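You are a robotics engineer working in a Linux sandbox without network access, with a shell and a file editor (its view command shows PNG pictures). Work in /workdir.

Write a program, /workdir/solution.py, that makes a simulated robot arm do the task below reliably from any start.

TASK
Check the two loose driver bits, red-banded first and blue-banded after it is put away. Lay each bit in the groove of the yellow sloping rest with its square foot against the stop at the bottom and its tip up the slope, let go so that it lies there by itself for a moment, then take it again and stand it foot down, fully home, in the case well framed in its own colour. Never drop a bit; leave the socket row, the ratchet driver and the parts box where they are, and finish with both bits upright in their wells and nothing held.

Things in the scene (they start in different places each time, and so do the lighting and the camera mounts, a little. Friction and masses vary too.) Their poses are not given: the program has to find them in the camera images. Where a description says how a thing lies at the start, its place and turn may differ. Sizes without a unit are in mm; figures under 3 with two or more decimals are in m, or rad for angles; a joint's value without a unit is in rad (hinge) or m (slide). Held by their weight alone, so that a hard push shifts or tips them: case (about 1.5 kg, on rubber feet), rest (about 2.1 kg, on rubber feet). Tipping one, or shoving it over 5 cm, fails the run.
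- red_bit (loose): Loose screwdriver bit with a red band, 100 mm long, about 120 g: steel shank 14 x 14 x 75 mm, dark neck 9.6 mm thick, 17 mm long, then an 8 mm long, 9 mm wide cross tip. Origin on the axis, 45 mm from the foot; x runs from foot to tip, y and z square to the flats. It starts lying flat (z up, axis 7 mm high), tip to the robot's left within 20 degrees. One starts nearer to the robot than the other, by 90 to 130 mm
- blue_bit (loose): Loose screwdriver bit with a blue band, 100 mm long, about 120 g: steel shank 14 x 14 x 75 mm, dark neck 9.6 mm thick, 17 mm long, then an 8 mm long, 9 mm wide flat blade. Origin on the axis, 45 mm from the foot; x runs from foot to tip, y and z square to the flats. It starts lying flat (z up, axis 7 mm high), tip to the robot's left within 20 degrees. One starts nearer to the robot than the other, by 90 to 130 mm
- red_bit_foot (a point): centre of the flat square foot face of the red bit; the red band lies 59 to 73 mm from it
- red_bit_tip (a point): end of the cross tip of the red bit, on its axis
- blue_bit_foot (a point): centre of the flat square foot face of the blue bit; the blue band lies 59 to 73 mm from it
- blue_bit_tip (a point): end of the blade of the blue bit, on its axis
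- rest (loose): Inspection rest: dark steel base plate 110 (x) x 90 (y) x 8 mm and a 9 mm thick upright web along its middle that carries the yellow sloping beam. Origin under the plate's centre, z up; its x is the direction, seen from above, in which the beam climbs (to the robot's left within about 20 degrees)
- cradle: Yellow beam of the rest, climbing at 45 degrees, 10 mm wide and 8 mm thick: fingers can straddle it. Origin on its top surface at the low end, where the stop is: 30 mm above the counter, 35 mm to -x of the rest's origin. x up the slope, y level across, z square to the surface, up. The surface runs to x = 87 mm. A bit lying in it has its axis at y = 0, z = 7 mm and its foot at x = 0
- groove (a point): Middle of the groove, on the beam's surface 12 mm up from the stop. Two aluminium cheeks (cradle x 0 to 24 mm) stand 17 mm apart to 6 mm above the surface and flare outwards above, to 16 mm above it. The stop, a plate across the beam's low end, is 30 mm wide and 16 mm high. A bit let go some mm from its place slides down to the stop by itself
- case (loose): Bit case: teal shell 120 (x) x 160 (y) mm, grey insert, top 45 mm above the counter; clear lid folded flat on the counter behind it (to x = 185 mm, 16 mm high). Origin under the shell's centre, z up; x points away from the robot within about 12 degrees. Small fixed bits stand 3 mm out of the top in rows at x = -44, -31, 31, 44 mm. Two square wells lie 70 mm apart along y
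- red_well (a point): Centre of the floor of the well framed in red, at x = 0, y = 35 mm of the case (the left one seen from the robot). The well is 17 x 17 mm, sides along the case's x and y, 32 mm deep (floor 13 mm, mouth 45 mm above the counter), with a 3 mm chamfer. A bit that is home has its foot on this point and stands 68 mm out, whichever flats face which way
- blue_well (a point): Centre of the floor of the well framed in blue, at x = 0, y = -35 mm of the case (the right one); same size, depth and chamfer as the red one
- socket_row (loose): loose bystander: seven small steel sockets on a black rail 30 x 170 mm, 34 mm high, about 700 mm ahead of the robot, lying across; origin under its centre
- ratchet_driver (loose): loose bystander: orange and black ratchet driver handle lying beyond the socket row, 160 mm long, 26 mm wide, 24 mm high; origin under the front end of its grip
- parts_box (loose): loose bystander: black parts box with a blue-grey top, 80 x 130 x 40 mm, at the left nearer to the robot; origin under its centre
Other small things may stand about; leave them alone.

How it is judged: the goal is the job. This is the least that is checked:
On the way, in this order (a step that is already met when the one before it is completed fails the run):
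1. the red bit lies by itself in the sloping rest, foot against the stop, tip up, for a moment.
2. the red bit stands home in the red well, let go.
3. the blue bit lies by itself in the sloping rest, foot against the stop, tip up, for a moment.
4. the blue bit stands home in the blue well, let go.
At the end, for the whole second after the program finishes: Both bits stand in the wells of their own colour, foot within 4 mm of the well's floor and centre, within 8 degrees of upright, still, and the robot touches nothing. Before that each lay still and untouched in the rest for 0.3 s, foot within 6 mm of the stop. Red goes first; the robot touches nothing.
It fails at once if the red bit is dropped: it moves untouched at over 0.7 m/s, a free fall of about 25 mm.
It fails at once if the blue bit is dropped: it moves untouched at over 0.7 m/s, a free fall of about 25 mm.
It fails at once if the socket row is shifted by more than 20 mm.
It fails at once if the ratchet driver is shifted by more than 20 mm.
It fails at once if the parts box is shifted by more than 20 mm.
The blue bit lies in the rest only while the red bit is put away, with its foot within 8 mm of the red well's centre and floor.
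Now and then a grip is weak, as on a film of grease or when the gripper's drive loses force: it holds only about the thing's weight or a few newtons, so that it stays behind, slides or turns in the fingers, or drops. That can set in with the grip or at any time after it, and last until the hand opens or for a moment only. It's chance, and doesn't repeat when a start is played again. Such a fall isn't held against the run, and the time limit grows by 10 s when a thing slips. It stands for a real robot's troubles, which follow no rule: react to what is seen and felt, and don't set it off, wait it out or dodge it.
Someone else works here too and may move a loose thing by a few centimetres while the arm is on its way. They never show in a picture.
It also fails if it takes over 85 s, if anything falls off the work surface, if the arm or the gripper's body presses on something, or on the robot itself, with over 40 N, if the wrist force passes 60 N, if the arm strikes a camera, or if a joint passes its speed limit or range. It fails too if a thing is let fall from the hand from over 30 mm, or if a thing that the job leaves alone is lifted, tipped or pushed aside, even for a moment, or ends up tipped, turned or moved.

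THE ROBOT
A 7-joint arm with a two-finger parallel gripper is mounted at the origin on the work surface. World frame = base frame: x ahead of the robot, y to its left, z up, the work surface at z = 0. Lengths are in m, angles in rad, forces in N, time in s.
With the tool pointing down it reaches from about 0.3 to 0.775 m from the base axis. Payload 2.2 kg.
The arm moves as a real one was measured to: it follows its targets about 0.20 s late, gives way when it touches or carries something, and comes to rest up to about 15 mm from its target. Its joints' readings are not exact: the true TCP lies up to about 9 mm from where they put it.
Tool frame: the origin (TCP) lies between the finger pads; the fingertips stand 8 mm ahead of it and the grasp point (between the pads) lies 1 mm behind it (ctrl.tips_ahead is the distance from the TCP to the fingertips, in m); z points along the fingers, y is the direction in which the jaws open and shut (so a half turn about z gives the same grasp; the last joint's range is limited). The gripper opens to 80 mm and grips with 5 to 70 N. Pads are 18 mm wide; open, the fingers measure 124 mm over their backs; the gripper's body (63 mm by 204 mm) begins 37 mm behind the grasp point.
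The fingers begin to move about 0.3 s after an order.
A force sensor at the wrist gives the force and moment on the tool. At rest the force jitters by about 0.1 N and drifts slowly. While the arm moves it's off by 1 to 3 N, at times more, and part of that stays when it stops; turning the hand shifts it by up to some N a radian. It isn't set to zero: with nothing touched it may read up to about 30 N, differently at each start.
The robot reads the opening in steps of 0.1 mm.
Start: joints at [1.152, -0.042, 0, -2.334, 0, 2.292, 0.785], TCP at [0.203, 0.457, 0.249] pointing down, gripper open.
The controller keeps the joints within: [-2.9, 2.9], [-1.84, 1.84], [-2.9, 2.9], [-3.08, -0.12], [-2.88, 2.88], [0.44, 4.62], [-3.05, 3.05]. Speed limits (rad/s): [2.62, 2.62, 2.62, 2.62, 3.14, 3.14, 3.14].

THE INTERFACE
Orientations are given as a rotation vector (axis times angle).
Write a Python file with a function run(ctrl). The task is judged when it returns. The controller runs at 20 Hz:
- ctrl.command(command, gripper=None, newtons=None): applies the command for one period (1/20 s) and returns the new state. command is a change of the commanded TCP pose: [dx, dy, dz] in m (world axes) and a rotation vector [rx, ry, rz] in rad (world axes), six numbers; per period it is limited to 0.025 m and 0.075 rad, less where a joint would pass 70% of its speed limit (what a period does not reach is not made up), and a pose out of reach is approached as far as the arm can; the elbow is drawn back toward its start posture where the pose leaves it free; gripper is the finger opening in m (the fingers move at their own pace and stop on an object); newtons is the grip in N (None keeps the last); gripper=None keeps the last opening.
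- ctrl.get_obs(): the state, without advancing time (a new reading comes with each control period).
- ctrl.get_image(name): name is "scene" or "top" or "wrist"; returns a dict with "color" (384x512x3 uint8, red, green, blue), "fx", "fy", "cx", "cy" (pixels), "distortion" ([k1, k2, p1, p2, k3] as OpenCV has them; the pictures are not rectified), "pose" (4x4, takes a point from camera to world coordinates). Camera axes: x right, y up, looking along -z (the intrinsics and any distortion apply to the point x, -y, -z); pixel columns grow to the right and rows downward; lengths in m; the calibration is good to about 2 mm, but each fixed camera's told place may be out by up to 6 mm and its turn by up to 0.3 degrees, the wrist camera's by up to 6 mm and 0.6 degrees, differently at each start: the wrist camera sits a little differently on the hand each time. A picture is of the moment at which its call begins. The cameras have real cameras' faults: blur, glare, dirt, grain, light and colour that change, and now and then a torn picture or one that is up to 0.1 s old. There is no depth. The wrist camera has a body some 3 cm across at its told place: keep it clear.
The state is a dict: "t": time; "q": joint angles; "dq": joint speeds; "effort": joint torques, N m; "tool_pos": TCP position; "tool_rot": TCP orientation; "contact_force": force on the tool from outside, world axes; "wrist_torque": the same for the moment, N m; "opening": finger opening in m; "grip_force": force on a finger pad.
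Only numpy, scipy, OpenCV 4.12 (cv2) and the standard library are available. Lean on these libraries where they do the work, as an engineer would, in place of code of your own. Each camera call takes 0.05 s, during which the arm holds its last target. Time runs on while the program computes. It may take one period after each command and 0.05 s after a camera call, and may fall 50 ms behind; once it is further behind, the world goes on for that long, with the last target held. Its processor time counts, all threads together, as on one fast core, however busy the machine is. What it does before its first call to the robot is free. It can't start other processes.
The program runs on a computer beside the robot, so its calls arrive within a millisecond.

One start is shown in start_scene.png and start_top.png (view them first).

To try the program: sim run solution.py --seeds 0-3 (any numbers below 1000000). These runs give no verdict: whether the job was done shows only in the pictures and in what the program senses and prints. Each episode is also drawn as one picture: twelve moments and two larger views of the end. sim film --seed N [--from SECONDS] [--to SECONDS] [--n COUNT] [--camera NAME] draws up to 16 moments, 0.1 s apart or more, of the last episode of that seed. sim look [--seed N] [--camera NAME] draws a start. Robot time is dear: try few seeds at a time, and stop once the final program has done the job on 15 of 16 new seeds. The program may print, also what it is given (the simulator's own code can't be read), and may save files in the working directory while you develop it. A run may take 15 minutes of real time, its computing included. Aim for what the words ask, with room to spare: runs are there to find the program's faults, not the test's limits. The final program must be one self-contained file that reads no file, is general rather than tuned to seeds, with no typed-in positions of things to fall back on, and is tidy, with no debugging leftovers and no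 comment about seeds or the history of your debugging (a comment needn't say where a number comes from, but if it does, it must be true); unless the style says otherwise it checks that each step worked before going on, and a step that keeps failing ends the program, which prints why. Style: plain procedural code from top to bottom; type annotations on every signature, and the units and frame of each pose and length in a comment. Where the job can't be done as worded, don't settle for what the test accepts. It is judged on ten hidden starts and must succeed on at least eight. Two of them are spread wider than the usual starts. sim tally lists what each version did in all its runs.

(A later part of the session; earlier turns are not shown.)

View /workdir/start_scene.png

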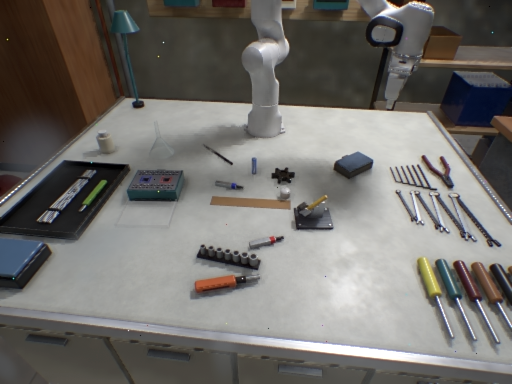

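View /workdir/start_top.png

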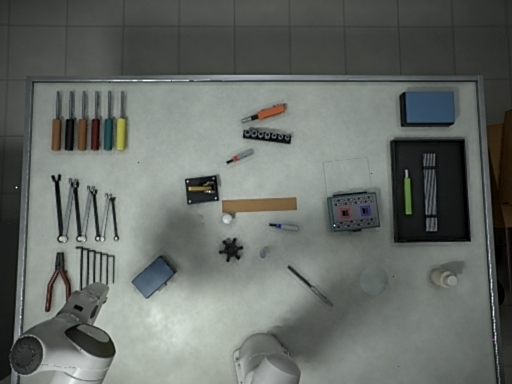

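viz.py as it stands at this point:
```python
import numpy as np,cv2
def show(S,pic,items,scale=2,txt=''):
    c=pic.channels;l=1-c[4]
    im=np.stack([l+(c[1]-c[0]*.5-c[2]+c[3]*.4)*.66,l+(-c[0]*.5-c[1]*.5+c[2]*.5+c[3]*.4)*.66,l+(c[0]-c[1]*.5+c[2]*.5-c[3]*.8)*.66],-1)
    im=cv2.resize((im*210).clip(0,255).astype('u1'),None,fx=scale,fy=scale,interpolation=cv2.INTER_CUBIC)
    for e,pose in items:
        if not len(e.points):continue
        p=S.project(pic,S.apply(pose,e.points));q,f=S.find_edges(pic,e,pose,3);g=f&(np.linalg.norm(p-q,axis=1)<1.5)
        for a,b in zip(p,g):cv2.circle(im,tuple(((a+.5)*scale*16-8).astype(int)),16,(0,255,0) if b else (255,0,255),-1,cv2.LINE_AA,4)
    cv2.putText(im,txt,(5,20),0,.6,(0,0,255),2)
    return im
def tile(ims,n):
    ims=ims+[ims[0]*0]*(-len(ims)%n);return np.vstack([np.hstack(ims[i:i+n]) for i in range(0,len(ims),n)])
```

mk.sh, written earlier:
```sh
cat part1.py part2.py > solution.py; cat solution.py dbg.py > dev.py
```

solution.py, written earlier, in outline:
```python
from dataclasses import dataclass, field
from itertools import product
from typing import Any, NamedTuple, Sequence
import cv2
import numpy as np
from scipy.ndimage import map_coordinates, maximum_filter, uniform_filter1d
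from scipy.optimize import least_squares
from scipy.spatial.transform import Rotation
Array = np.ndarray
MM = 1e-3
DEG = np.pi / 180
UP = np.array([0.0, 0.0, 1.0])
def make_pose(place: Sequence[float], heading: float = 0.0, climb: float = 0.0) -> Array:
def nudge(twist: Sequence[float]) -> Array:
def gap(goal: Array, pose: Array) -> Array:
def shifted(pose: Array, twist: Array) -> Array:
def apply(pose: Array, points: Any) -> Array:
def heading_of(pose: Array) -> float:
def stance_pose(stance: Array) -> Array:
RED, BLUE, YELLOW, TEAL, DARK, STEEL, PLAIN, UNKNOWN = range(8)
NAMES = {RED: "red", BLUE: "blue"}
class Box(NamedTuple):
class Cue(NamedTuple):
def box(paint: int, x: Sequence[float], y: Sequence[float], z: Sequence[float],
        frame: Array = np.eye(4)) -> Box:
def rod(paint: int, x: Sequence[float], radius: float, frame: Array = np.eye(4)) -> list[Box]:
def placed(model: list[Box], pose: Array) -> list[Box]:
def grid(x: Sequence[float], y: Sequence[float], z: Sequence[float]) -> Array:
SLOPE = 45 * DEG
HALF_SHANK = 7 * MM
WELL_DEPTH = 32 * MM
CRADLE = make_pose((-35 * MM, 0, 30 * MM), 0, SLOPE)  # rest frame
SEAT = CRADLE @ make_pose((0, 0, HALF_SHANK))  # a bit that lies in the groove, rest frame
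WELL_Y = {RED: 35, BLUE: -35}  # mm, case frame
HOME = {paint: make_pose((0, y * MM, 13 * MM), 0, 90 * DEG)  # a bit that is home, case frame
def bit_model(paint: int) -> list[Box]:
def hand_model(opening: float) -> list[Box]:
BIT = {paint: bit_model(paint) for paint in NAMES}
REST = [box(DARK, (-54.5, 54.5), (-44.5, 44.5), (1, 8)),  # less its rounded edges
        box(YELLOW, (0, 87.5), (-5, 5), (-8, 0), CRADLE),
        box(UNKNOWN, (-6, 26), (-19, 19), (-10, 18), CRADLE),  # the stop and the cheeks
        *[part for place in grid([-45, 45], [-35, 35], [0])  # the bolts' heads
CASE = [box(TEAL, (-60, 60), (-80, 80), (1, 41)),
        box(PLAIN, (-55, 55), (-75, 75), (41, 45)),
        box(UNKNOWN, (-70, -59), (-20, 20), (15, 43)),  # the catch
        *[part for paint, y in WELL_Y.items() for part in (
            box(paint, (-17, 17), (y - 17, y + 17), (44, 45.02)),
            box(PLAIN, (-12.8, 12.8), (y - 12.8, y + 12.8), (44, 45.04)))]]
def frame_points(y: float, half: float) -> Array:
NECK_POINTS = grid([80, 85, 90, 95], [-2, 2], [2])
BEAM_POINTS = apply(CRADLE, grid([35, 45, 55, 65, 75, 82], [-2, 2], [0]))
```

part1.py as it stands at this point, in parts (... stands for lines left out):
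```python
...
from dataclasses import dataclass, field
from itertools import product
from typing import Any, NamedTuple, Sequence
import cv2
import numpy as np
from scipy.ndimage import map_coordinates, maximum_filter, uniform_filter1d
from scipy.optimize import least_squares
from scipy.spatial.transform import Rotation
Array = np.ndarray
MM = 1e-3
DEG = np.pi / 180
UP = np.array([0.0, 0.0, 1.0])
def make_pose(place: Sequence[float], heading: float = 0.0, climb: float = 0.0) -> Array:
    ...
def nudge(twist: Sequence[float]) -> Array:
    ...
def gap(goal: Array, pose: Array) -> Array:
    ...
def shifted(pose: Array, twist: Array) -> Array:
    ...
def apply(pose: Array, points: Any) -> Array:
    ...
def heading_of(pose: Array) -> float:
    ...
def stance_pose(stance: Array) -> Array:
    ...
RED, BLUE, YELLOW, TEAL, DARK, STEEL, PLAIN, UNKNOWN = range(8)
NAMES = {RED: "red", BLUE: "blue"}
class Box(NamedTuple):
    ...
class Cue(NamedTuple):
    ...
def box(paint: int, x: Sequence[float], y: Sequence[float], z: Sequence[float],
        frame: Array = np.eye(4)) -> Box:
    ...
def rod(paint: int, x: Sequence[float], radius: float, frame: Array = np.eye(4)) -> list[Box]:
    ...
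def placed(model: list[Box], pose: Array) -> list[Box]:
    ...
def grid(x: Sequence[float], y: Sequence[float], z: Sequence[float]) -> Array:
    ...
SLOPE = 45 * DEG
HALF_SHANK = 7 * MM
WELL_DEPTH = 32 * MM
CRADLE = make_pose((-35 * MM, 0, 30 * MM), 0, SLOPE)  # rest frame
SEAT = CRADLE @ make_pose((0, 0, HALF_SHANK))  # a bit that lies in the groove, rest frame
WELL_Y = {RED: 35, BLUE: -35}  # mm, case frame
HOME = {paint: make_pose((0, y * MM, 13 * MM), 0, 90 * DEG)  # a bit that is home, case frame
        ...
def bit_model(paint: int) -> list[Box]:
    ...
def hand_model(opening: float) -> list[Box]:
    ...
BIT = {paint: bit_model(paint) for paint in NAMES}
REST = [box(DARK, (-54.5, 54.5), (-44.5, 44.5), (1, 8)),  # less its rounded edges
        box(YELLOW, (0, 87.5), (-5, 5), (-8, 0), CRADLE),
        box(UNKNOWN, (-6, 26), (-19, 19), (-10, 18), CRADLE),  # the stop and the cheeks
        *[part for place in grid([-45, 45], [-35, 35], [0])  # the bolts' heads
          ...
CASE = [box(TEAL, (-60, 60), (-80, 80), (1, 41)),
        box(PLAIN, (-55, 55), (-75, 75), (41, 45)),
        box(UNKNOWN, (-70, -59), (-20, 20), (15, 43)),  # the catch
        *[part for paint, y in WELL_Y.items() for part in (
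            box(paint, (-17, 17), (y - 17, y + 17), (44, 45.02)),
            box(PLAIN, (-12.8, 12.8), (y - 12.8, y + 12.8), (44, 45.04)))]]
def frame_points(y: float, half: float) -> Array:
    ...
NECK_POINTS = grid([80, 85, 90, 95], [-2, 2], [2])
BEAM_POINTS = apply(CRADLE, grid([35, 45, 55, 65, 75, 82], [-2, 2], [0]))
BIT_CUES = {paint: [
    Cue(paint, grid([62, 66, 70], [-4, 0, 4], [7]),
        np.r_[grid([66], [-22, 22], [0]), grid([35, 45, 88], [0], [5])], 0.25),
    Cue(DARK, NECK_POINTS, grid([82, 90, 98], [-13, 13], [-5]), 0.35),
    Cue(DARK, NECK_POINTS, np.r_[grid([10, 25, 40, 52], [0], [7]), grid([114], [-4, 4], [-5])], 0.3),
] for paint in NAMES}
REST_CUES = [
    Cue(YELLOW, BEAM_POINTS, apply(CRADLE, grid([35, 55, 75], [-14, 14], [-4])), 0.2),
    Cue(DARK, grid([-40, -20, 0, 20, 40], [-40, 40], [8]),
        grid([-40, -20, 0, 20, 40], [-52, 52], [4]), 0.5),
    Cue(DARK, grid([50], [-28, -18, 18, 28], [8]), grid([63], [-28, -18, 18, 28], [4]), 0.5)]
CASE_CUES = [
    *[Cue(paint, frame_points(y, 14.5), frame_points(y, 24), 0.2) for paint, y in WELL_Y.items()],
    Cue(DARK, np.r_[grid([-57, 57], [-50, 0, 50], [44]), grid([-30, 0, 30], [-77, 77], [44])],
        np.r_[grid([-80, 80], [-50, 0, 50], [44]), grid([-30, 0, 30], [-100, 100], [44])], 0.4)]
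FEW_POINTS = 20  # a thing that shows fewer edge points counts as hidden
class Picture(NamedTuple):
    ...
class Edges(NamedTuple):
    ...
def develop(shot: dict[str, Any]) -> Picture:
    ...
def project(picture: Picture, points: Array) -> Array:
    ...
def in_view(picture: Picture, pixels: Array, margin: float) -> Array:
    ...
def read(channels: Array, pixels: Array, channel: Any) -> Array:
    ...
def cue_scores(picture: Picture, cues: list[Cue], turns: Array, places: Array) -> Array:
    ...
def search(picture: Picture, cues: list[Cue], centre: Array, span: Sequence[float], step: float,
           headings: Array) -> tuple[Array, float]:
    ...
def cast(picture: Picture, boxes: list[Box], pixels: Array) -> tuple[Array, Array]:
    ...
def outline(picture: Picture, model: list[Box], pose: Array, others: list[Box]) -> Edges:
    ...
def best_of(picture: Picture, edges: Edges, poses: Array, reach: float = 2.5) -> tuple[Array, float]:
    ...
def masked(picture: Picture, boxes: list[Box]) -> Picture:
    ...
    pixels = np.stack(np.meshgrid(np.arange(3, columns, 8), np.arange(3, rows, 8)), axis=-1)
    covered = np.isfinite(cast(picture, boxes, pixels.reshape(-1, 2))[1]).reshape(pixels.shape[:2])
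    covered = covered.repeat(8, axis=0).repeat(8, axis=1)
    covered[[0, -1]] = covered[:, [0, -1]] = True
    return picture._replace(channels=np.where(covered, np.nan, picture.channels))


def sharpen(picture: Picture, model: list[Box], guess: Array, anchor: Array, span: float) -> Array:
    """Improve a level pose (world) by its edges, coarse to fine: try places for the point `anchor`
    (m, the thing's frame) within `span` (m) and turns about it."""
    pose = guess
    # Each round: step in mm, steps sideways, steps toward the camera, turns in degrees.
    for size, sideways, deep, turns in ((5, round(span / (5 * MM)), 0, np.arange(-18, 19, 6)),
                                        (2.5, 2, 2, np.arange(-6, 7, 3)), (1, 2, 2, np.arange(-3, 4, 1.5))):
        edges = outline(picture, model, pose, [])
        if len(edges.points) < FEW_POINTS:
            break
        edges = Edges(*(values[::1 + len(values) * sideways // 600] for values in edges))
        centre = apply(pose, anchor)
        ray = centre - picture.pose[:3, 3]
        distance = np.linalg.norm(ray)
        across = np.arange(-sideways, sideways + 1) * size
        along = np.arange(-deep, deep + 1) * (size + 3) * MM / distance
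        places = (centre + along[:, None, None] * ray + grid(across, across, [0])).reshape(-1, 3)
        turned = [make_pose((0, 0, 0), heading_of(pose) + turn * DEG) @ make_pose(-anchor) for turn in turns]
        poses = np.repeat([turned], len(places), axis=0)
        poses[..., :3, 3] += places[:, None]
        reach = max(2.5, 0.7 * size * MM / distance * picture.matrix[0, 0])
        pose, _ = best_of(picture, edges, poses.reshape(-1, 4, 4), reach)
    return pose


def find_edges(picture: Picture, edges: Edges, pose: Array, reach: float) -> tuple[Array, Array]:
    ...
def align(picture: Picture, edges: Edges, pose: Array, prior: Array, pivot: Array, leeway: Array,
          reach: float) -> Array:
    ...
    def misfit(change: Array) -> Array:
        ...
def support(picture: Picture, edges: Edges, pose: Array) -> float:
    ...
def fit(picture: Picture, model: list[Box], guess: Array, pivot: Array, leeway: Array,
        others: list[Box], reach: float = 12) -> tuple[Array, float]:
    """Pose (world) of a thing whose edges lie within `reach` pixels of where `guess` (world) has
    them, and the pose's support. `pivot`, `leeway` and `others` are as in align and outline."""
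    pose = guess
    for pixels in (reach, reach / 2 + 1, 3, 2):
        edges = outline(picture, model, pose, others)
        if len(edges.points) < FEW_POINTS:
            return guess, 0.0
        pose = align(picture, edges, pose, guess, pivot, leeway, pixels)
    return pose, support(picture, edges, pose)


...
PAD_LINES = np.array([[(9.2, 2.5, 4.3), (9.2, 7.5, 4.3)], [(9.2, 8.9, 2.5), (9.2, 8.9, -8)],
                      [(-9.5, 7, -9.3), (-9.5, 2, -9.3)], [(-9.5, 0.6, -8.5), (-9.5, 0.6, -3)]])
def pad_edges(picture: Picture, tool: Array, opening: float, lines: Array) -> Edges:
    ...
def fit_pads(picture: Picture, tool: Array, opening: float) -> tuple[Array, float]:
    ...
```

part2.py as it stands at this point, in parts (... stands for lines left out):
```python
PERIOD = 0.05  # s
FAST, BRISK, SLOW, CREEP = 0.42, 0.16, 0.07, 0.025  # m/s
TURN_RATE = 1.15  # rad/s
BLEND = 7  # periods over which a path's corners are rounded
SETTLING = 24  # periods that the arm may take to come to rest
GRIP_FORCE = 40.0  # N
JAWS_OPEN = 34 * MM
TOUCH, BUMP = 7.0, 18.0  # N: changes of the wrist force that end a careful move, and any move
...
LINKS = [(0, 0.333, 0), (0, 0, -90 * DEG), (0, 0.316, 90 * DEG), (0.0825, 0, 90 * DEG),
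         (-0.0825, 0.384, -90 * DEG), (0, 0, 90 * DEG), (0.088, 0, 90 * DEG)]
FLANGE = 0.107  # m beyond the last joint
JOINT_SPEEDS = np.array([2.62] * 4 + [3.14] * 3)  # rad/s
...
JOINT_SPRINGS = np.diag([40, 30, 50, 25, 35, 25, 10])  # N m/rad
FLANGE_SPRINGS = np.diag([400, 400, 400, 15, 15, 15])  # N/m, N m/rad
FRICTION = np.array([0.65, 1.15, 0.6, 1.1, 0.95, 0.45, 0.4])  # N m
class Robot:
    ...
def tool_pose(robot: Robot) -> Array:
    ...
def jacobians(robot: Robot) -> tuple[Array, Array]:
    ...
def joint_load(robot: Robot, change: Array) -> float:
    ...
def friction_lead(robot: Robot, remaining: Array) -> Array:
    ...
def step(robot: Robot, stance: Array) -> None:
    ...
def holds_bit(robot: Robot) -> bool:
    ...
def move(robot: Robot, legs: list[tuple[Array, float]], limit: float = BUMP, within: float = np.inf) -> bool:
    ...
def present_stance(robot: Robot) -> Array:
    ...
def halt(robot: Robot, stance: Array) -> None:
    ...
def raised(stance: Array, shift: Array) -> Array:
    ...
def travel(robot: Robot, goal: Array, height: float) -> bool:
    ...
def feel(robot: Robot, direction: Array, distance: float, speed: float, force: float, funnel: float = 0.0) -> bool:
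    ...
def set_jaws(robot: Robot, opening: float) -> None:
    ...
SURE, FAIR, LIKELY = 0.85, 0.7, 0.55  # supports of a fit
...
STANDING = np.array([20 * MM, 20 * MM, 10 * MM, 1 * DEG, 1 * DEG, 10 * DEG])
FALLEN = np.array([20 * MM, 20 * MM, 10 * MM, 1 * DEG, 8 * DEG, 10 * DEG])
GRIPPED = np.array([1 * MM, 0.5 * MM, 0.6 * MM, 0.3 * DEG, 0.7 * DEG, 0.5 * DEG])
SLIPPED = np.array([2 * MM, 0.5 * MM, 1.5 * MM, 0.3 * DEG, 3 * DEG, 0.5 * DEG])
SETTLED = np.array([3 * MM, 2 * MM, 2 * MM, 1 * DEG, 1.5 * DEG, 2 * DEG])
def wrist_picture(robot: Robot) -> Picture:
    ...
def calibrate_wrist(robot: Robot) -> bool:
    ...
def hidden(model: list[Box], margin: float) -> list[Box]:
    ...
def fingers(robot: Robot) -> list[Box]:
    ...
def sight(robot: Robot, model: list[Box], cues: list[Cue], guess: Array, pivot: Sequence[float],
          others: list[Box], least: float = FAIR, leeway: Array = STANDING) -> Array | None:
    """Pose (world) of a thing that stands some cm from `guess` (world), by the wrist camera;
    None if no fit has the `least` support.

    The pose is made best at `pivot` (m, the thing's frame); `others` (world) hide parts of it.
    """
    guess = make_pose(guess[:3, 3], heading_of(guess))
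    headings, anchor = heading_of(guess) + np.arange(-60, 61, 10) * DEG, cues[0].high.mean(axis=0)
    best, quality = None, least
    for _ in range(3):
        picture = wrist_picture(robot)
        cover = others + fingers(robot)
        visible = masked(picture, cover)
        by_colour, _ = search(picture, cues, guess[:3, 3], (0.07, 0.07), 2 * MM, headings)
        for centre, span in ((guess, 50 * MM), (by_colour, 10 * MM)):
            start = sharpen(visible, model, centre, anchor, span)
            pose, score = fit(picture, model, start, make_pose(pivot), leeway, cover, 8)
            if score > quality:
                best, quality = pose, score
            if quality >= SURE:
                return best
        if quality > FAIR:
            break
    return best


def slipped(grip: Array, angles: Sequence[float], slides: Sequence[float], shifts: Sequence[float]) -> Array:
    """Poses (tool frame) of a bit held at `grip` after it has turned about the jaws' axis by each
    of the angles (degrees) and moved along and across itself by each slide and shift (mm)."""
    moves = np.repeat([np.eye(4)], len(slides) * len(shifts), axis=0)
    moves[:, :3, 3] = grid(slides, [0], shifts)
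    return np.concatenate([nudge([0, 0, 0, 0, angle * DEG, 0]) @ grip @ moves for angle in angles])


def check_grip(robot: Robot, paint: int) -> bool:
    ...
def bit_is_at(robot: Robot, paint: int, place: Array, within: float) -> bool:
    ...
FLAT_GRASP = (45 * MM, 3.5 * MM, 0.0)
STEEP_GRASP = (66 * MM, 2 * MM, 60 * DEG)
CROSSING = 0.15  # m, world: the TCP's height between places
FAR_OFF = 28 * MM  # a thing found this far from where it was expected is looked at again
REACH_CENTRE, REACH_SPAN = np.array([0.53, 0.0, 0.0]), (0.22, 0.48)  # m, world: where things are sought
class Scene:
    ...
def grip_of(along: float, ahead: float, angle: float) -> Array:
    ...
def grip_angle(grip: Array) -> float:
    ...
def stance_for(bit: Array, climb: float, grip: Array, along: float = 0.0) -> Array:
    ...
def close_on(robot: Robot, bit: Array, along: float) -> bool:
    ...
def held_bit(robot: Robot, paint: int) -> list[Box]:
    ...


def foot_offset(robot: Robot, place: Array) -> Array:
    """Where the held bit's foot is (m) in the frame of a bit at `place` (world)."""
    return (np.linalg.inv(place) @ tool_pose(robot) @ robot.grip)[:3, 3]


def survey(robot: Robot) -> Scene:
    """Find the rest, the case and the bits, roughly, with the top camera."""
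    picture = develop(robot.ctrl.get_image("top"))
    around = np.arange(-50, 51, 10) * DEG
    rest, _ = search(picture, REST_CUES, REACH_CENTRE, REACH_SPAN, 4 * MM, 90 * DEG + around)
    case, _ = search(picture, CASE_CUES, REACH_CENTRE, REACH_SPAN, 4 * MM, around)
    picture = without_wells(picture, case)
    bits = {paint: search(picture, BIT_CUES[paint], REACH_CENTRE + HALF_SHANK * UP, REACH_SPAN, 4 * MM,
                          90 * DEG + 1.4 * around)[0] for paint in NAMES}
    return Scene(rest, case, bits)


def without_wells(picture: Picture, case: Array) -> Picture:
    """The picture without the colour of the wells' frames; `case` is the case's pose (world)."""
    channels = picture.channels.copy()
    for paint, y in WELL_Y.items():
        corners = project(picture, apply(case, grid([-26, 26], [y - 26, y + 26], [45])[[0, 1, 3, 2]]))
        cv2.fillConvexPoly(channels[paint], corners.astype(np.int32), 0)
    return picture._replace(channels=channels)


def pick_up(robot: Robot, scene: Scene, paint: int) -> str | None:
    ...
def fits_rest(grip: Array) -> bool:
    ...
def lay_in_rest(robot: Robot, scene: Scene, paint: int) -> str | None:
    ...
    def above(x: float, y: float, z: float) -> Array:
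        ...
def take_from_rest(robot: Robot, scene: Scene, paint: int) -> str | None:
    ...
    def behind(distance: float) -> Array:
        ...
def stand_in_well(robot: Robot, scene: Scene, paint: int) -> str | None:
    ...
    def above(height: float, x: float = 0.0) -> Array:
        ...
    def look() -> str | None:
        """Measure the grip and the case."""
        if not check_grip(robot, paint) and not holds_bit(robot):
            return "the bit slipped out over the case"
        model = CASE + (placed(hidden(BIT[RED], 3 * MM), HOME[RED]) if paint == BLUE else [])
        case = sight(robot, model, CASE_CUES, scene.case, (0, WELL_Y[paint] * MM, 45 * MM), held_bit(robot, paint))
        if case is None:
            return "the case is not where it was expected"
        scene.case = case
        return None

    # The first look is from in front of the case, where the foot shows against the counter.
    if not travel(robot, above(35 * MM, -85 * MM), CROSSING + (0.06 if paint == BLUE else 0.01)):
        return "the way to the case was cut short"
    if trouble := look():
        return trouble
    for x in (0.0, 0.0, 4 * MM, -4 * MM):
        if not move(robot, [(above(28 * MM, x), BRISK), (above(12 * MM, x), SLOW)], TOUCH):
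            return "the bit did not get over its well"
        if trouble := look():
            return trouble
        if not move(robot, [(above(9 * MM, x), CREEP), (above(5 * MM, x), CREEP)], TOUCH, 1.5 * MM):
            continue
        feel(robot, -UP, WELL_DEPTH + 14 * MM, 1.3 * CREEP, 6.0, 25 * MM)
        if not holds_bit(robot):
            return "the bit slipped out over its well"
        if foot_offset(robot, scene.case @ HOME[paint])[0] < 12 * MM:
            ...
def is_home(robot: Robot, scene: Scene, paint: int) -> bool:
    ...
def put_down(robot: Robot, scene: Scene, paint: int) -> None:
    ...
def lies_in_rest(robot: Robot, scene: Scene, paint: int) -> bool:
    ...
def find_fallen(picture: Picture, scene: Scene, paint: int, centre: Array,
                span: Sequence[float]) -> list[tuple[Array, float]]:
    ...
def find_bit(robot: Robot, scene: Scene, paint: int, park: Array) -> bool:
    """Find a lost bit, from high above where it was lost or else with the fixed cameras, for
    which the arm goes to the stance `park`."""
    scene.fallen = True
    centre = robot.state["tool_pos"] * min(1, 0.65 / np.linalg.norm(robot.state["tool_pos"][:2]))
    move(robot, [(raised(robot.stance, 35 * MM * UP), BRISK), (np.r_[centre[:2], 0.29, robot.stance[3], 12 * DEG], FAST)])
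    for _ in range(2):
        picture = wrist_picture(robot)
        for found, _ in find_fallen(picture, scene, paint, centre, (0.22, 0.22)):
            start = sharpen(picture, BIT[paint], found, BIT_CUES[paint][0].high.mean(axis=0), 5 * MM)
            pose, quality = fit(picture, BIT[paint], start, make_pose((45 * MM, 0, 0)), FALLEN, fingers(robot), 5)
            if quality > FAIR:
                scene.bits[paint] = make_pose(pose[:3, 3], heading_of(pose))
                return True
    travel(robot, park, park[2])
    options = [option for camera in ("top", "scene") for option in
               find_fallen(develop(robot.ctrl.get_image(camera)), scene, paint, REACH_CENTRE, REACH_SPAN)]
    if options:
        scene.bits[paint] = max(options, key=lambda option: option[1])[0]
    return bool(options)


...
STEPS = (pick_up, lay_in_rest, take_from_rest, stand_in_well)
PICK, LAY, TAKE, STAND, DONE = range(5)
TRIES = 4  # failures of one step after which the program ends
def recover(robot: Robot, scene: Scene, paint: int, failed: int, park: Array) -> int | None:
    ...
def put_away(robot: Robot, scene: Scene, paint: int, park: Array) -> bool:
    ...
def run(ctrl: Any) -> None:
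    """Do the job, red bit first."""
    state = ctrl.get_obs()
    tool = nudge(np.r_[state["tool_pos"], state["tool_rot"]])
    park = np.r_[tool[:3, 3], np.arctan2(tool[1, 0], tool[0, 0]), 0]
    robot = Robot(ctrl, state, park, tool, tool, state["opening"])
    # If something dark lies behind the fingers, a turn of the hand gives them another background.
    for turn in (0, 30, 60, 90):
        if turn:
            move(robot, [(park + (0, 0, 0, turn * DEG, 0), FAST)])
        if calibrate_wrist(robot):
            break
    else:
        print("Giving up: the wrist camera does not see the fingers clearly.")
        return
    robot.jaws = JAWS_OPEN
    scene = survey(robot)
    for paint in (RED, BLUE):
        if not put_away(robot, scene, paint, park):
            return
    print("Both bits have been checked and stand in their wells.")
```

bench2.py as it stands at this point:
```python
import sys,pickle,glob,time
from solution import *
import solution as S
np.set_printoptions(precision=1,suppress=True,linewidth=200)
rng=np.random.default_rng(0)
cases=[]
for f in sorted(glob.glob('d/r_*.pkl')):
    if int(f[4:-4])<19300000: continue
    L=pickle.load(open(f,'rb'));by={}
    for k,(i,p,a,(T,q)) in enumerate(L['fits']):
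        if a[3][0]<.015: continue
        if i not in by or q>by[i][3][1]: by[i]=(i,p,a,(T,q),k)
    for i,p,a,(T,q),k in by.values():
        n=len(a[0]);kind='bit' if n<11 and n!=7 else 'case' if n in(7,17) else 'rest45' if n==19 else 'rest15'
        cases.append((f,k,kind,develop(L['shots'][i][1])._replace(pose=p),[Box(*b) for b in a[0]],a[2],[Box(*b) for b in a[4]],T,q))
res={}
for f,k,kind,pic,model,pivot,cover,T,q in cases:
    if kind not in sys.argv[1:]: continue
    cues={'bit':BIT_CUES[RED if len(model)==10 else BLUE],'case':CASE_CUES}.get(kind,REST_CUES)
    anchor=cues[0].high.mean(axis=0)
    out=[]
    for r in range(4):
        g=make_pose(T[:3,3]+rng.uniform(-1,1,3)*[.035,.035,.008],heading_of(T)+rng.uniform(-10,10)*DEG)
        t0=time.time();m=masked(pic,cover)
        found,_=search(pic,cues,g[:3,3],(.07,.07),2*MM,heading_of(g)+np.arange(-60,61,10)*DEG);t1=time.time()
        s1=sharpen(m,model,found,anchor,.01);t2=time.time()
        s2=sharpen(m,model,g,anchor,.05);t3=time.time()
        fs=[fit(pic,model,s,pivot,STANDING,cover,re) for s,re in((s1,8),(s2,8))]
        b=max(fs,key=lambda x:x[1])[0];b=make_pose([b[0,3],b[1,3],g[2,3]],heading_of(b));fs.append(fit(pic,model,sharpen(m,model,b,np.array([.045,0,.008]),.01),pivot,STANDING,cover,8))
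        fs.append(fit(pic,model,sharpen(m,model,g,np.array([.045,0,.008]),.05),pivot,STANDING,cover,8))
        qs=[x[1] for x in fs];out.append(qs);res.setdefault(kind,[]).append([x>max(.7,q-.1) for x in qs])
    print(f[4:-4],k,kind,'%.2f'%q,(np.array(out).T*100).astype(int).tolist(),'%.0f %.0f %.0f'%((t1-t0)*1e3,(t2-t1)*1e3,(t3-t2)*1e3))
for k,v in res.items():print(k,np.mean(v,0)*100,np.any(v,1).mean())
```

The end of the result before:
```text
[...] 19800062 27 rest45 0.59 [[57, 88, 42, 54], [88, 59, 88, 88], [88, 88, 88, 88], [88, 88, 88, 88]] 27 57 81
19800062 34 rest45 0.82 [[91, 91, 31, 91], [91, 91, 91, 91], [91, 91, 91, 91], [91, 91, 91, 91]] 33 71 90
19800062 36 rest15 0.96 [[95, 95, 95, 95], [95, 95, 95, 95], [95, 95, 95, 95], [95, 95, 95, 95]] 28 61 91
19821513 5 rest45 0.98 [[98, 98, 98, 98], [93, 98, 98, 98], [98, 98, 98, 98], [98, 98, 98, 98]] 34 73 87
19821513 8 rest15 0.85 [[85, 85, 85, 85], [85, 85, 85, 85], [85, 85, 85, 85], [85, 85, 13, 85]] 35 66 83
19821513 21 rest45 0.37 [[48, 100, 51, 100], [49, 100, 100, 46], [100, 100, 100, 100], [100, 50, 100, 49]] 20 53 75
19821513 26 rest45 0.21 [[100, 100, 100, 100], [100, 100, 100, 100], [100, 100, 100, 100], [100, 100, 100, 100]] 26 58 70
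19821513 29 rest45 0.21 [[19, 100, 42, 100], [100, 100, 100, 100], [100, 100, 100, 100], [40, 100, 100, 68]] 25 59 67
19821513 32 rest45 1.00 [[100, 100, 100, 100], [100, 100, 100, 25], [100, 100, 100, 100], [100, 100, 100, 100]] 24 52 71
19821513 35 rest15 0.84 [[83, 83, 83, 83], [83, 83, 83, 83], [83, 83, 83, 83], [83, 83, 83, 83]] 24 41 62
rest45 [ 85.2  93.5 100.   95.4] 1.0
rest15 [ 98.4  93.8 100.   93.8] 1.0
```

```bash
cd /workdir && python3 - <<'E'
s=open('part1.py').read()
a=s.index('def sharpen(');b=s.index('    pose = guess\n    # Each round')
s=s[:a]+'''def sharpen(picture: Picture, model: list[Box], guess: Array, span: float) -> Array:
    """The level pose (world) within `span` (m) of `guess` (world) whose edges match best,
    sought from coarse to fine."""
'''+s[b:]
s=s.replace("    pose = guess\n    # Each round","    pose = make_pose(guess[:3, 3], heading_of(guess))\n    # Each round")
s=s.replace('''        centre = apply(pose, anchor)
        ray = centre''','''        seen = np.isfinite(read(picture.channels, project(picture, apply(pose, edges.points)), DARK))
        anchor = np.average(edges.points, axis=0, weights=seen + 0.01)
        centre = apply(pose, anchor)
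        ray = centre''')
open('part1.py','w').write(s)
s=open('part2.py').read()
a=s.index('    guess = make_pose(guess[:3, 3], heading_of(guess))\n    headings, anchor');b=s.index('def slipped(')
s=s[:a]+'''    headings = heading_of(guess) + np.arange(-60, 61, 10) * DEG
    best, quality = guess, 0.0
    for _ in range(3):
        picture = wrist_picture(robot)
        cover = others + fingers(robot)
        visible = masked(picture, cover)
        by_colour, _ = search(picture, cues, guess[:3, 3], (0.07, 0.07), 2 * MM, headings)
        for centre, span in ((guess, 50 * MM), (by_colour, 10 * MM), (None, 10 * MM)):
            if centre is None:  # once more round the best so far
                centre = make_pose((*best[:2, 3], guess[2, 3]), heading_of(best))
            pose, score = fit(picture, model, sharpen(visible, model, centre, span), make_pose(pivot), leeway, cover, 8)
            if score > quality:
                best, quality = pose, score
            if quality >= SURE:
                return best
        if quality >= FAIR:
            break
    return best if quality >= least else None


'''+s[b:]
s=s.replace('found, BIT_CUES[paint][0].high.mean(axis=0), 5 * MM)','found, 5 * MM)')
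open('part2.py','w').write(s)
s=open('bench2.py').read()
s=s.replace(",anchor,.0",",.0").replace("np.array([.045,0,.008]),.01",".01").replace("        fs.append(fit(pic,model,sharpen(m,model,g,np.array([.045,0,.008]),.05),pivot,STANDING,cover,8))\n","")
open('bench2.py','w').write(s)
E
sh mk.sh; OMP_NUM_THREADS=1 python3 bench2.py rest45 rest15 bit case| tail -4
```

```text
bit [100. 100. 100.] 1.0
rest45 [82.4 91.7 99.1] 0.9907407407407407
rest15 [100.   92.2 100. ] 1.0
case [100.   96.3 100. ] 1.0
```

```bash
cd /workdir && ls pics | head -3; python3 - <<'E'
import pickle
d=pickle.load(open('d/p0_216535770.pkl','rb'));print(type(d));
def sh(d,k=0):
    if isinstance(d,dict):
        for a,b in d.items():print(' '*k,a,type(b));k<2 and sh(b,k+1)
    elif isinstance(d,(list,tuple)):
        print(' '*k,len(d));k<2 and len(d) and sh(d[0],k+1)
sh(d)
import cv2;print(cv2.imread('pics/look_1.png').shape)
E
```

```text
film_13_2.png
film_13_3.png
film_13_4.png
<class 'dict'>
 scene <class 'dict'>
  color <class 'numpy.ndarray'>
  fx <class 'float'>
  fy <class 'float'>
  cx <class 'float'>
  cy <class 'float'>
  distortion <class 'numpy.ndarray'>
  pose <class 'numpy.ndarray'>
 top <class 'dict'>
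  color <class 'numpy.ndarray'>
  fx <class 'float'>
  fy <class 'float'>
  cx <class 'float'>
  cy <class 'float'>
  distortion <class 'numpy.ndarray'>
  pose <class 'numpy.ndarray'>
 wrist <class 'dict'>
  color <class 'numpy.ndarray'>
  fx <class 'float'>
  fy <class 'float'>
  cx <class 'float'>
  cy <class 'float'>
  distortion <class 'numpy.ndarray'>
  pose <class 'numpy.ndarray'>
(384, 512, 3)
```

```bash
cd /workdir && cat > sv.py <<'E'
import pickle,sys
from solution import *
import solution as S
from viz import *
top=pickle.load(open('d/p0_216535770.pkl','rb'))['top']
ims=[]
class C:
    def get_image(s,n): return dict(top,color=s.im)
class R: ctrl=C()
sc0=S.search;sc=[]
def s2(*a):
    r=sc0(*a);sc.append(r[1]);return r
S.search=s2
for k in range(1,37):
    im=cv2.imread(f'pics/look_{k}.png');R.ctrl.im=im[...,::-1].copy();sc.clear()
    s=survey(R);pic=develop(dict(top,color=R.ctrl.im))
    im=cv2.undistort(im,pic.matrix,np.asarray(top['distortion']))
    def poly(T,p,c):cv2.polylines(im,[project(pic,apply(T,p)).astype(np.int32)],True,c,1)
    poly(s.rest,grid([-55,55],[-45,45],[8])[[0,1,3,2]],(0,255,0));poly(s.case,grid([-60,60],[-80,80],[45])[[0,1,3,2]],(0,255,0))
    for p in NAMES:poly(s.bits[p],grid([0,100],[-14,14],[0])[[0,1,3,2]],(0,0,255) if p==RED else (255,0,0))
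    cv2.putText(im,str(k),(5,20),0,.6,(0,0,255),2);ims.append(im[40:340,40:470])
    print(k,np.round(sc,2),[int(heading_of(T)/DEG) for T in (s.rest,s.case,*s.bits.values())],[np.round(T[:2,3],2).tolist() for T in (s.rest,s.case,*s.bits.values())])
cv2.imwrite('d/m.png',tile(ims,5))
E
OMP_NUM_THREADS=1 python3 sv.py
```

View /workdir/d/m.png

```text
1 [0.67 0.49 0.72 0.69] [106, -1, 76, 65] [[0.6, 0.26], [0.53, -0.34], [0.65, -0.18], [0.5, 0.0]]
2 [0.66 0.63 0.76 0.76] [74, -11, 90, 110] [[0.51, -0.25], [0.62, 0.18], [0.55, -0.05], [0.5, 0.03]]
3 [0.65 0.55 0.77 0.76] [90, -9, 87, 72] [[0.45, 0.28], [0.6, -0.36], [0.51, -0.01], [0.63, 0.04]]
4 [0.7  0.58 0.74 0.74] [74, -8, 90, 91] [[0.63, -0.19], [0.55, 0.31], [0.66, -0.01], [0.54, -0.04]]
5 [0.66 0.57 0.75 0.74] [83, -10, 74, 87] [[0.45, 0.21], [0.56, -0.25], [0.54, -0.07], [0.62, -0.01]]
6 [0.65 0.57 0.77 0.73] [84, -4, 74, 91] [[0.48, -0.19], [0.6, 0.3], [0.5, 0.09], [0.46, -0.01]]
7 [0.69 0.59 0.75 0.76] [78, 4, 76, 101] [[0.54, 0.34], [0.45, -0.32], [0.4, -0.21], [0.62, -0.17]]
8 [0.72 0.58 0.78 0.75] [98, -3, 100, 63] [[0.52, -0.17], [0.46, 0.38], [0.46, -0.01], [0.65, -0.09]]
9 [0.64 0.57 0.76 0.76] [100, 10, 92, 78] [[0.45, 0.22], [0.59, -0.21], [0.47, -0.08], [0.54, 0.01]]
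10 [0.69 0.59 0.74 0.72] [75, 4, 76, 67] [[0.64, -0.17], [0.6, 0.32], [0.49, -0.06], [0.46, 0.02]]
11 [0.6  0.51 0.69 0.66] [74, -7, 87, 92] [[0.44, -0.32], [0.6, 0.2], [0.47, -0.07], [0.55, -0.04]]
12 [0.71 0.6  0.79 0.76] [78, -8, 84, 87] [[0.48, 0.17], [0.61, -0.29], [0.52, -0.22], [0.47, -0.03]]
13 [0.62 0.58 0.77 0.75] [82, -10, 49, 72] [[0.62, 0.32], [0.65, -0.28], [0.5, -0.11], [0.61, -0.02]]
14 [0.71 0.59 0.78 0.77] [99, 3, 87, 104] [[0.65, 0.25], [0.6, -0.33], [0.55, 0.04], [0.65, -0.01]]
15 [0.66 0.61 0.76 0.75] [73, -4, 65, 85] [[0.64, -0.25], [0.52, 0.21], [0.5, -0.19], [0.44, -0.14]]
16 [0.71 0.62 0.77 0.76] [85, 7, 92, 105] [[0.58, 0.22], [0.64, -0.26], [0.56, -0.02], [0.46, 0.03]]
17 [0.69 0.62 0.72 0.74] [83, 1, 47, 59] [[0.57, -0.26], [0.45, 0.2], [0.45, -0.07], [0.64, -0.14]]
18 [0.68 0.56 0.71 0.68] [74, 0, 91, 87] [[0.55, 0.21], [0.46, -0.21], [0.62, 0.07], [0.51, -0.04]]
19 [0.71 0.61 0.77 0.76] [74, 1, 103, 77] [[0.6, 0.28], [0.6, -0.25], [0.62, -0.03], [0.45, -0.1]]
20 [0.68 0.55 0.71 0.72] [90, 9, 83, 86] [[0.45, 0.18], [0.43, -0.3], [0.53, -0.1], [0.63, -0.18]]
21 [0.67 0.61 0.77 0.76] [77, -6, 87, 49] [[0.56, -0.27], [0.47, 0.34], [0.42, -0.14], [0.55, -0.03]]
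22 [0.65 0.58 0.74 0.75] [95, 8, 65, 99] [[0.55, 0.31], [0.65, -0.28], [0.52, -0.2], [0.57, 0.05]]
23 [0.68 0.61 0.75 0.75] [75, -7, 60, 87] [[0.63, -0.21], [0.62, 0.26], [0.49, -0.15], [0.44, -0.15]]
24 [0.69 0.61 0.75 0.77] [88, -10, 84, 60] [[0.44, 0.15], [0.43, -0.22], [0.5, -0.12], [0.6, -0.08]]
25 [0.68 0.59 0.78 0.78] [86, 6, 80, 92] [[0.64, -0.3], [0.6, 0.19], [0.56, -0.13], [0.65, -0.07]]
26 [0.67 0.53 0.72 0.67] [94, -9, 105, 116] [[0.53, -0.35], [0.56, 0.2], [0.63, -0.17], [0.48, -0.04]]
27 [0.67 0.59 0.78 0.74] [82, -7, 112, 93] [[0.54, 0.33], [0.66, -0.27], [0.62, -0.1], [0.5, -0.19]]
28 [0.69 0.59 0.78 0.78] [72, 10, 122, 52] [[0.45, -0.15], [0.61, 0.27], [0.48, 0.03], [0.6, -0.11]]
29 [0.64 0.59 0.73 0.74] [83, 0, 116, 127] [[0.43, -0.26], [0.54, 0.29], [0.57, -0.16], [0.59, 0.07]]
30 [0.7  0.57 0.72 0.76] [94, -7, 120, 112] [[0.55, -0.33], [0.51, 0.27], [0.54, 0.02], [0.68, -0.1]]
31 [0.73 0.64 0.78 0.78] [87, -9, 104, 81] [[0.56, 0.18], [0.47, -0.31], [0.61, -0.01], [0.41, -0.13]]
32 [0.6  0.6  0.74 0.74] [84, 6, 92, 118] [[0.59, 0.24], [0.64, -0.31], [0.45, -0.12], [0.69, 0.0]]
33 [0.69 0.6  0.75 0.77] [80, -1, 95, 117] [[0.57, 0.27], [0.6, -0.36], [0.53, -0.04], [0.67, -0.11]]
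34 [0.71 0.61 0.75 0.76] [93, 8, 97, 106] [[0.51, -0.15], [0.46, 0.17], [0.45, -0.04], [0.61, -0.09]]
35 [0.64 0.6  0.74 0.72] [105, 10, 90, 74] [[0.42, 0.23], [0.42, -0.34], [0.54, -0.03], [0.45, -0.09]]
36 [0.67 0.6  0.76 0.75] [85, 7, 93, 93] [[0.44, -0.34], [0.48, 0.27], [0.56, -0.09], [0.6, 0.03]]
```

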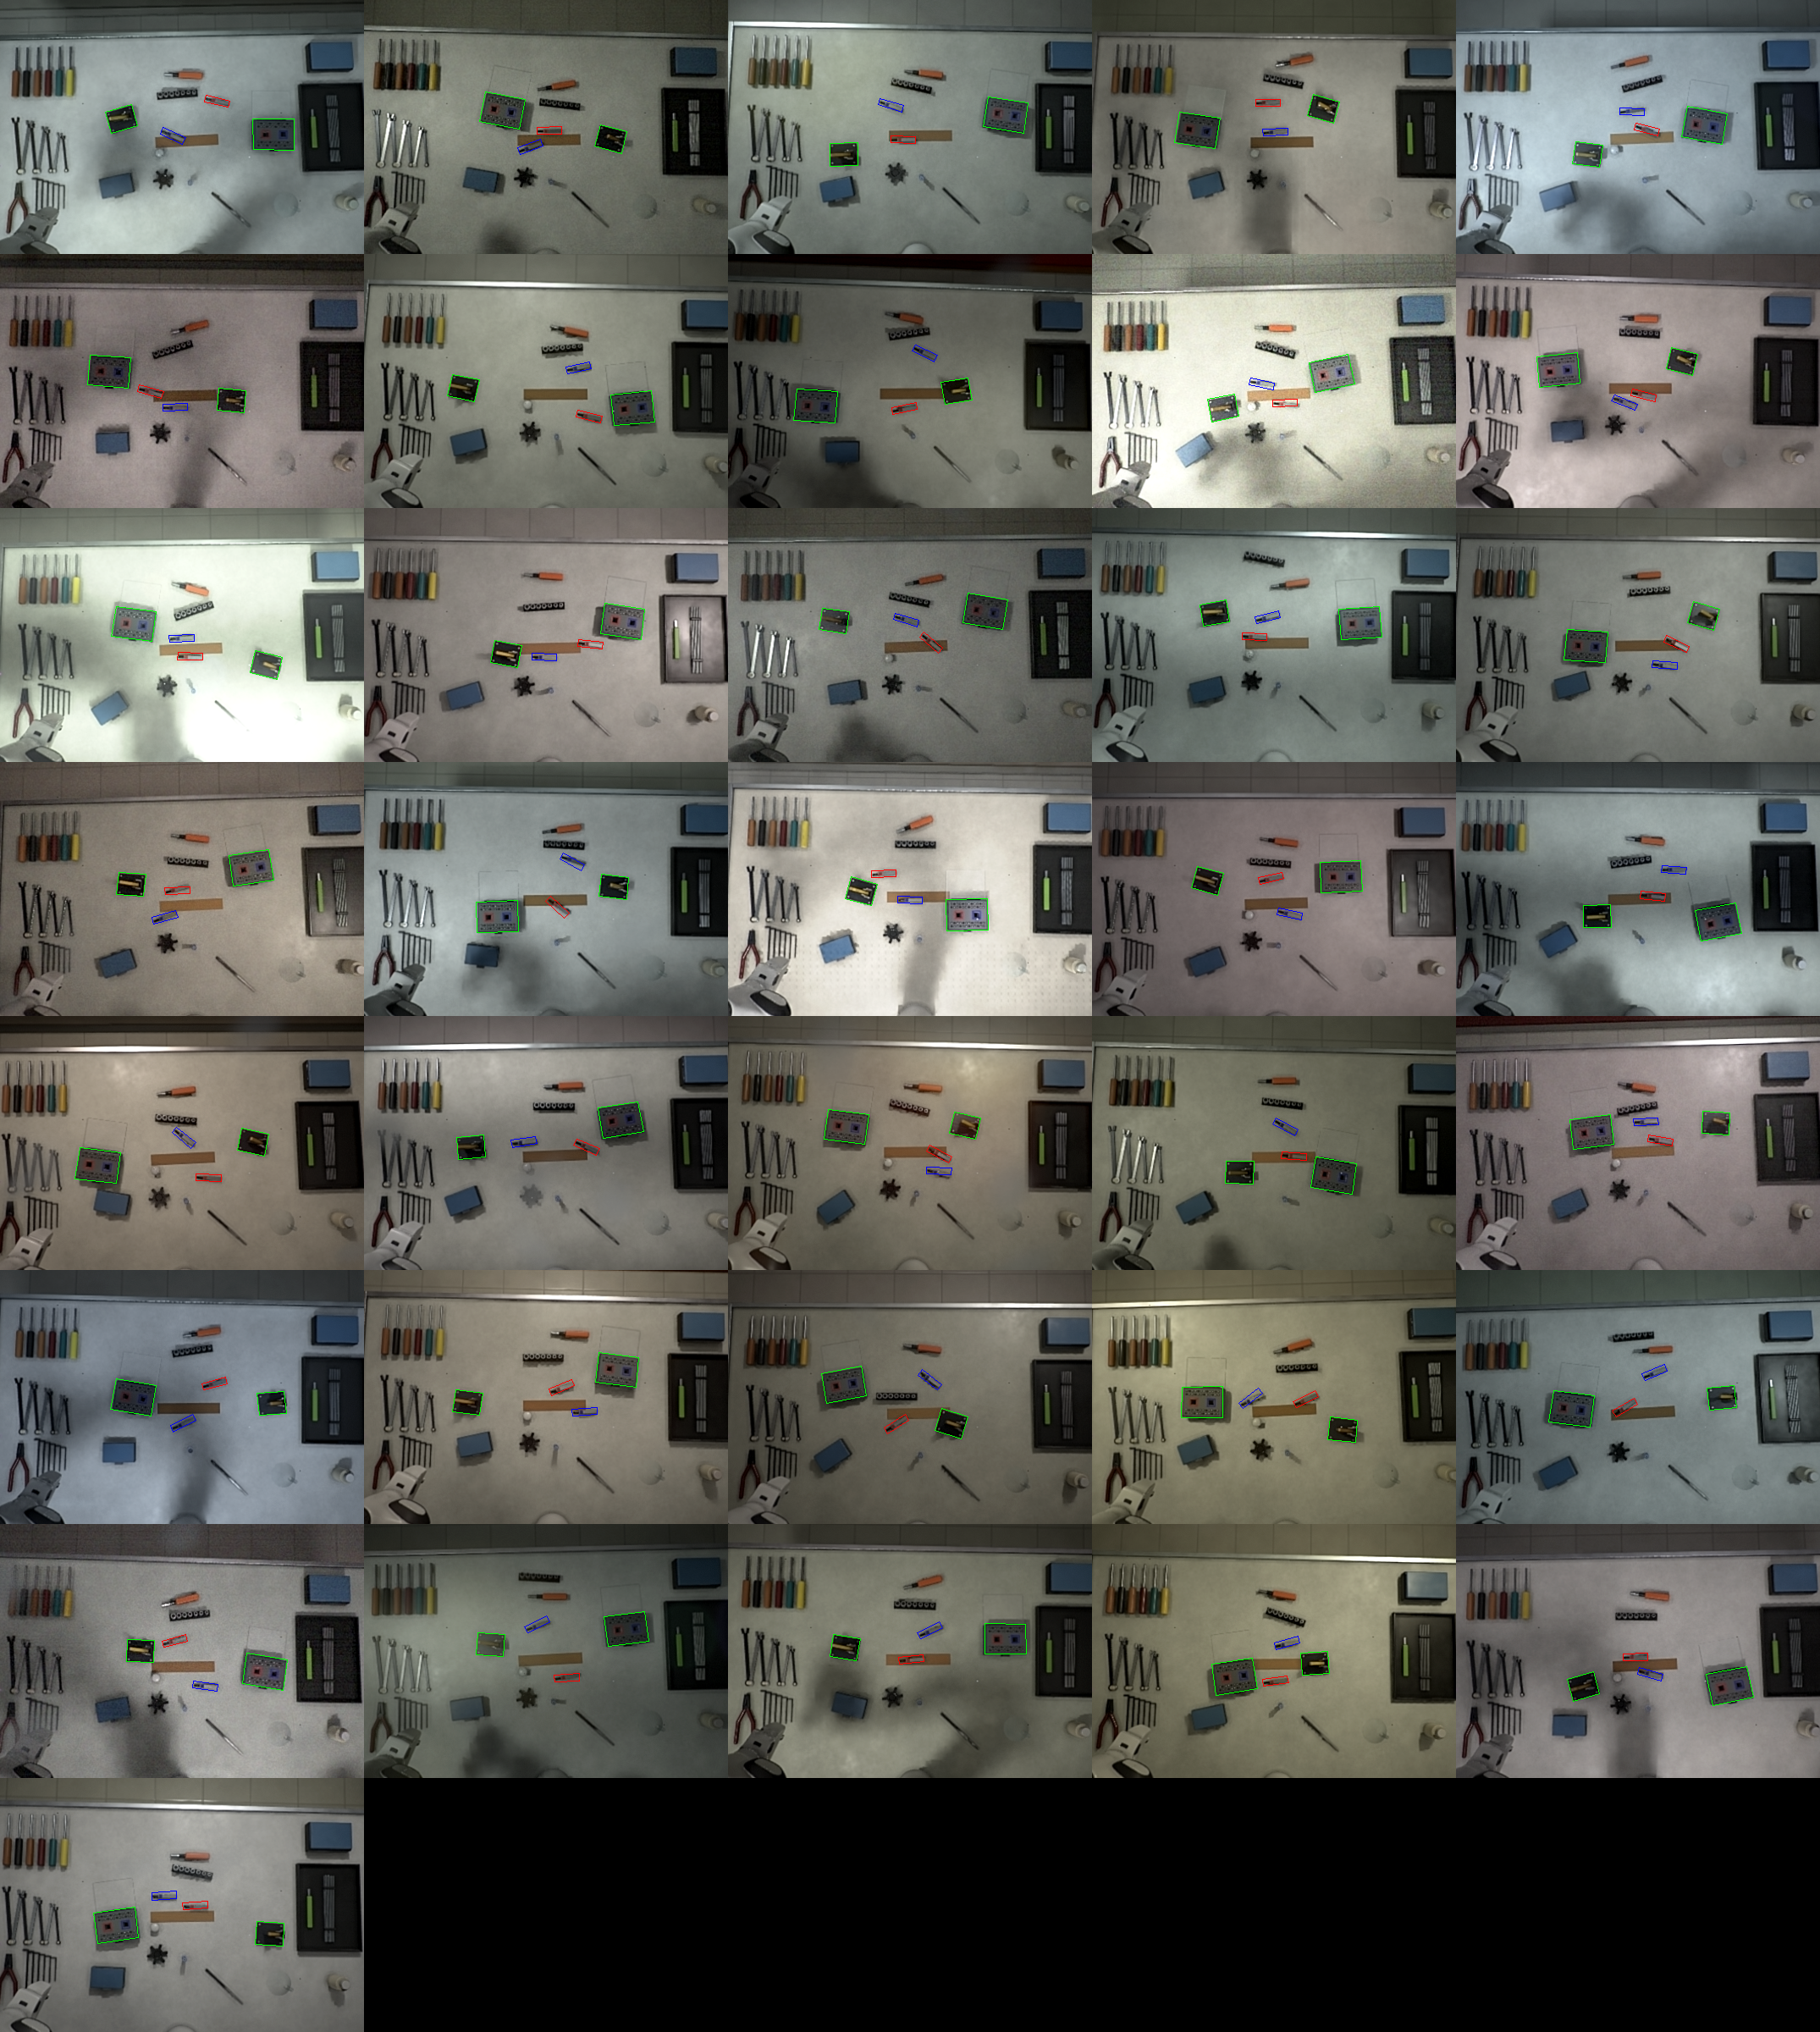

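```bash
cd /workdir && python3 - <<'E'
s=open('part2.py').read()
a=s.index('def survey(');b=s.index('def without_wells(')
s=s[:a]+'''def survey(robot: Robot) -> Scene | None:
    """Find the rest, the case and the bits, roughly, with the top camera; None if one is not seen."""
    around = np.arange(-50, 51, 10) * DEG
    for _ in range(4):
        picture = develop(robot.ctrl.get_image("top"))
        rest, rest_score = search(picture, REST_CUES, REACH_CENTRE, REACH_SPAN, 4 * MM, 90 * DEG + around)
        case, case_score = search(picture, CASE_CUES, REACH_CENTRE, REACH_SPAN, 4 * MM, around)
        picture = without_wells(picture, case)
        (red, red_score), (blue, blue_score) = (
            search(picture, BIT_CUES[paint], REACH_CENTRE + HALF_SHANK * UP, REACH_SPAN, 4 * MM,
                   90 * DEG + 1.4 * around) for paint in (RED, BLUE))
        if min(rest_score, case_score, red_score, blue_score) > 0.3:
            return Scene(rest, case, {RED: red, BLUE: blue})
    return None


'''+s[b:]
s=s.replace('''    scene = survey(robot)
''','''    scene = survey(robot)
    if scene is None:
        print("Giving up: the top camera does not see the rest, the case and both bits.")
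        return
''')
s=s.replace('''        feel(robot, -UP, WELL_DEPTH + 14 * MM, 1.3 * CREEP, 6.0, 25 * MM)
        if not holds_bit(robot):
            return "the bit slipped out over its well"
''','''        touched = feel(robot, -UP, WELL_DEPTH + 14 * MM, 1.3 * CREEP, 6.0, 25 * MM)
        if not holds_bit(robot):
            return "the bit slipped out over its well"
        if not touched:  # the hand may have slid down a bit that stands on the rim
            check_grip(robot, paint)
''')
open('part2.py','w').write(s)
E
sh mk.sh; sim run dev.py --seeds 10-13
```

```text
seed 10: ran (61.64 s, 2.39 s of it while the program computed)
  peaks (forces smoothed over 0.04 s; joint_speed as a share of its limit): {'wrist_N': 10.01, 'joint_speed': 0.72}
  printed:
    red bit: the way to the case was cut short
    Both bits have been checked and stand in their wells.
    LOG 20833069 cam [ 84.5 -12.4 -87.6] mingrip 3.0091837880948447 17.9 move False err [ 141.4 -474.4 9.6 -28.7 33.8 61.5] dF [-0.5 0.8 0.3] max 3.1 open 0.4 grip 0 | 17.9 << stand_in_well the way to the case was cut short | 20.7 << recover 2
seed 11: ran (57.81 s, 2.21 s of it while the program computed)
  peaks (forces smoothed over 0.04 s; joint_speed as a share of its limit): {'wrist_N': 10.75, 'joint_speed': 0.69}
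  printed:
    Both bits have been checked and stand in their wells.
    LOG 20815835 cam [ 85.3 -17.5 -86.4] mingrip 39.842079877853394 
seed 12: ran (65.08 s, 2.88 s of it while the program computed)
  peaks (forces smoothed over 0.04 s; joint_speed as a share of its limit): {'wrist_N': 16.22, 'joint_speed': 0.68}
  printed:
    Both bits have been checked and stand in their wells.
    LOG 20829157 cam [ 78.3 -15.9 -81.3] mingrip 39.468281865119934 
seed 13: ran (70.55 s, 2.9 s of it while the program computed)
  peaks (forces smoothed over 0.04 s; joint_speed as a share of its limit): {'wrist_N': 8.61, 'joint_speed': 0.5}; upsets: ['red_bit was moved 32 mm at 1.6 s']
  printed:
    red bit: the way to the case was cut short
    blue bit: the way to the case was cut short
    Both bits have been checked and stand in their wells.
    LOG 20852675 cam [ 80.6 -18.9 -82.1] mingrip 2.9400348127819598 19.3 move False err [ 56.1 517.9 9.3 -24.2 38.8 82.1] dF [ 0.6 -1.1 1.4] max 2.4 open 0.4 grip 0 | 19.3 << stand_in_well the way to the case was cut short | 22.1 << recover 2 | 52.3 move False err [ 73.5 618.1 27.6 -26.5 39.5 85.4] dF [-0.2 -0.6 0.2] max 2.9 open 0.4 grip 0 | 52.3 << stand_in_well the way to the case was cut short | 55.1 << recover 2
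seed 10 drawn, picture: /workdir/pics/film_22_10.png
seed 11 drawn, picture: /workdir/pics/film_22_11.png
seed 12 drawn, picture: /workdir/pics/film_22_12.png
seed 13 drawn, picture: /workdir/pics/film_22_13.png
4 run
```

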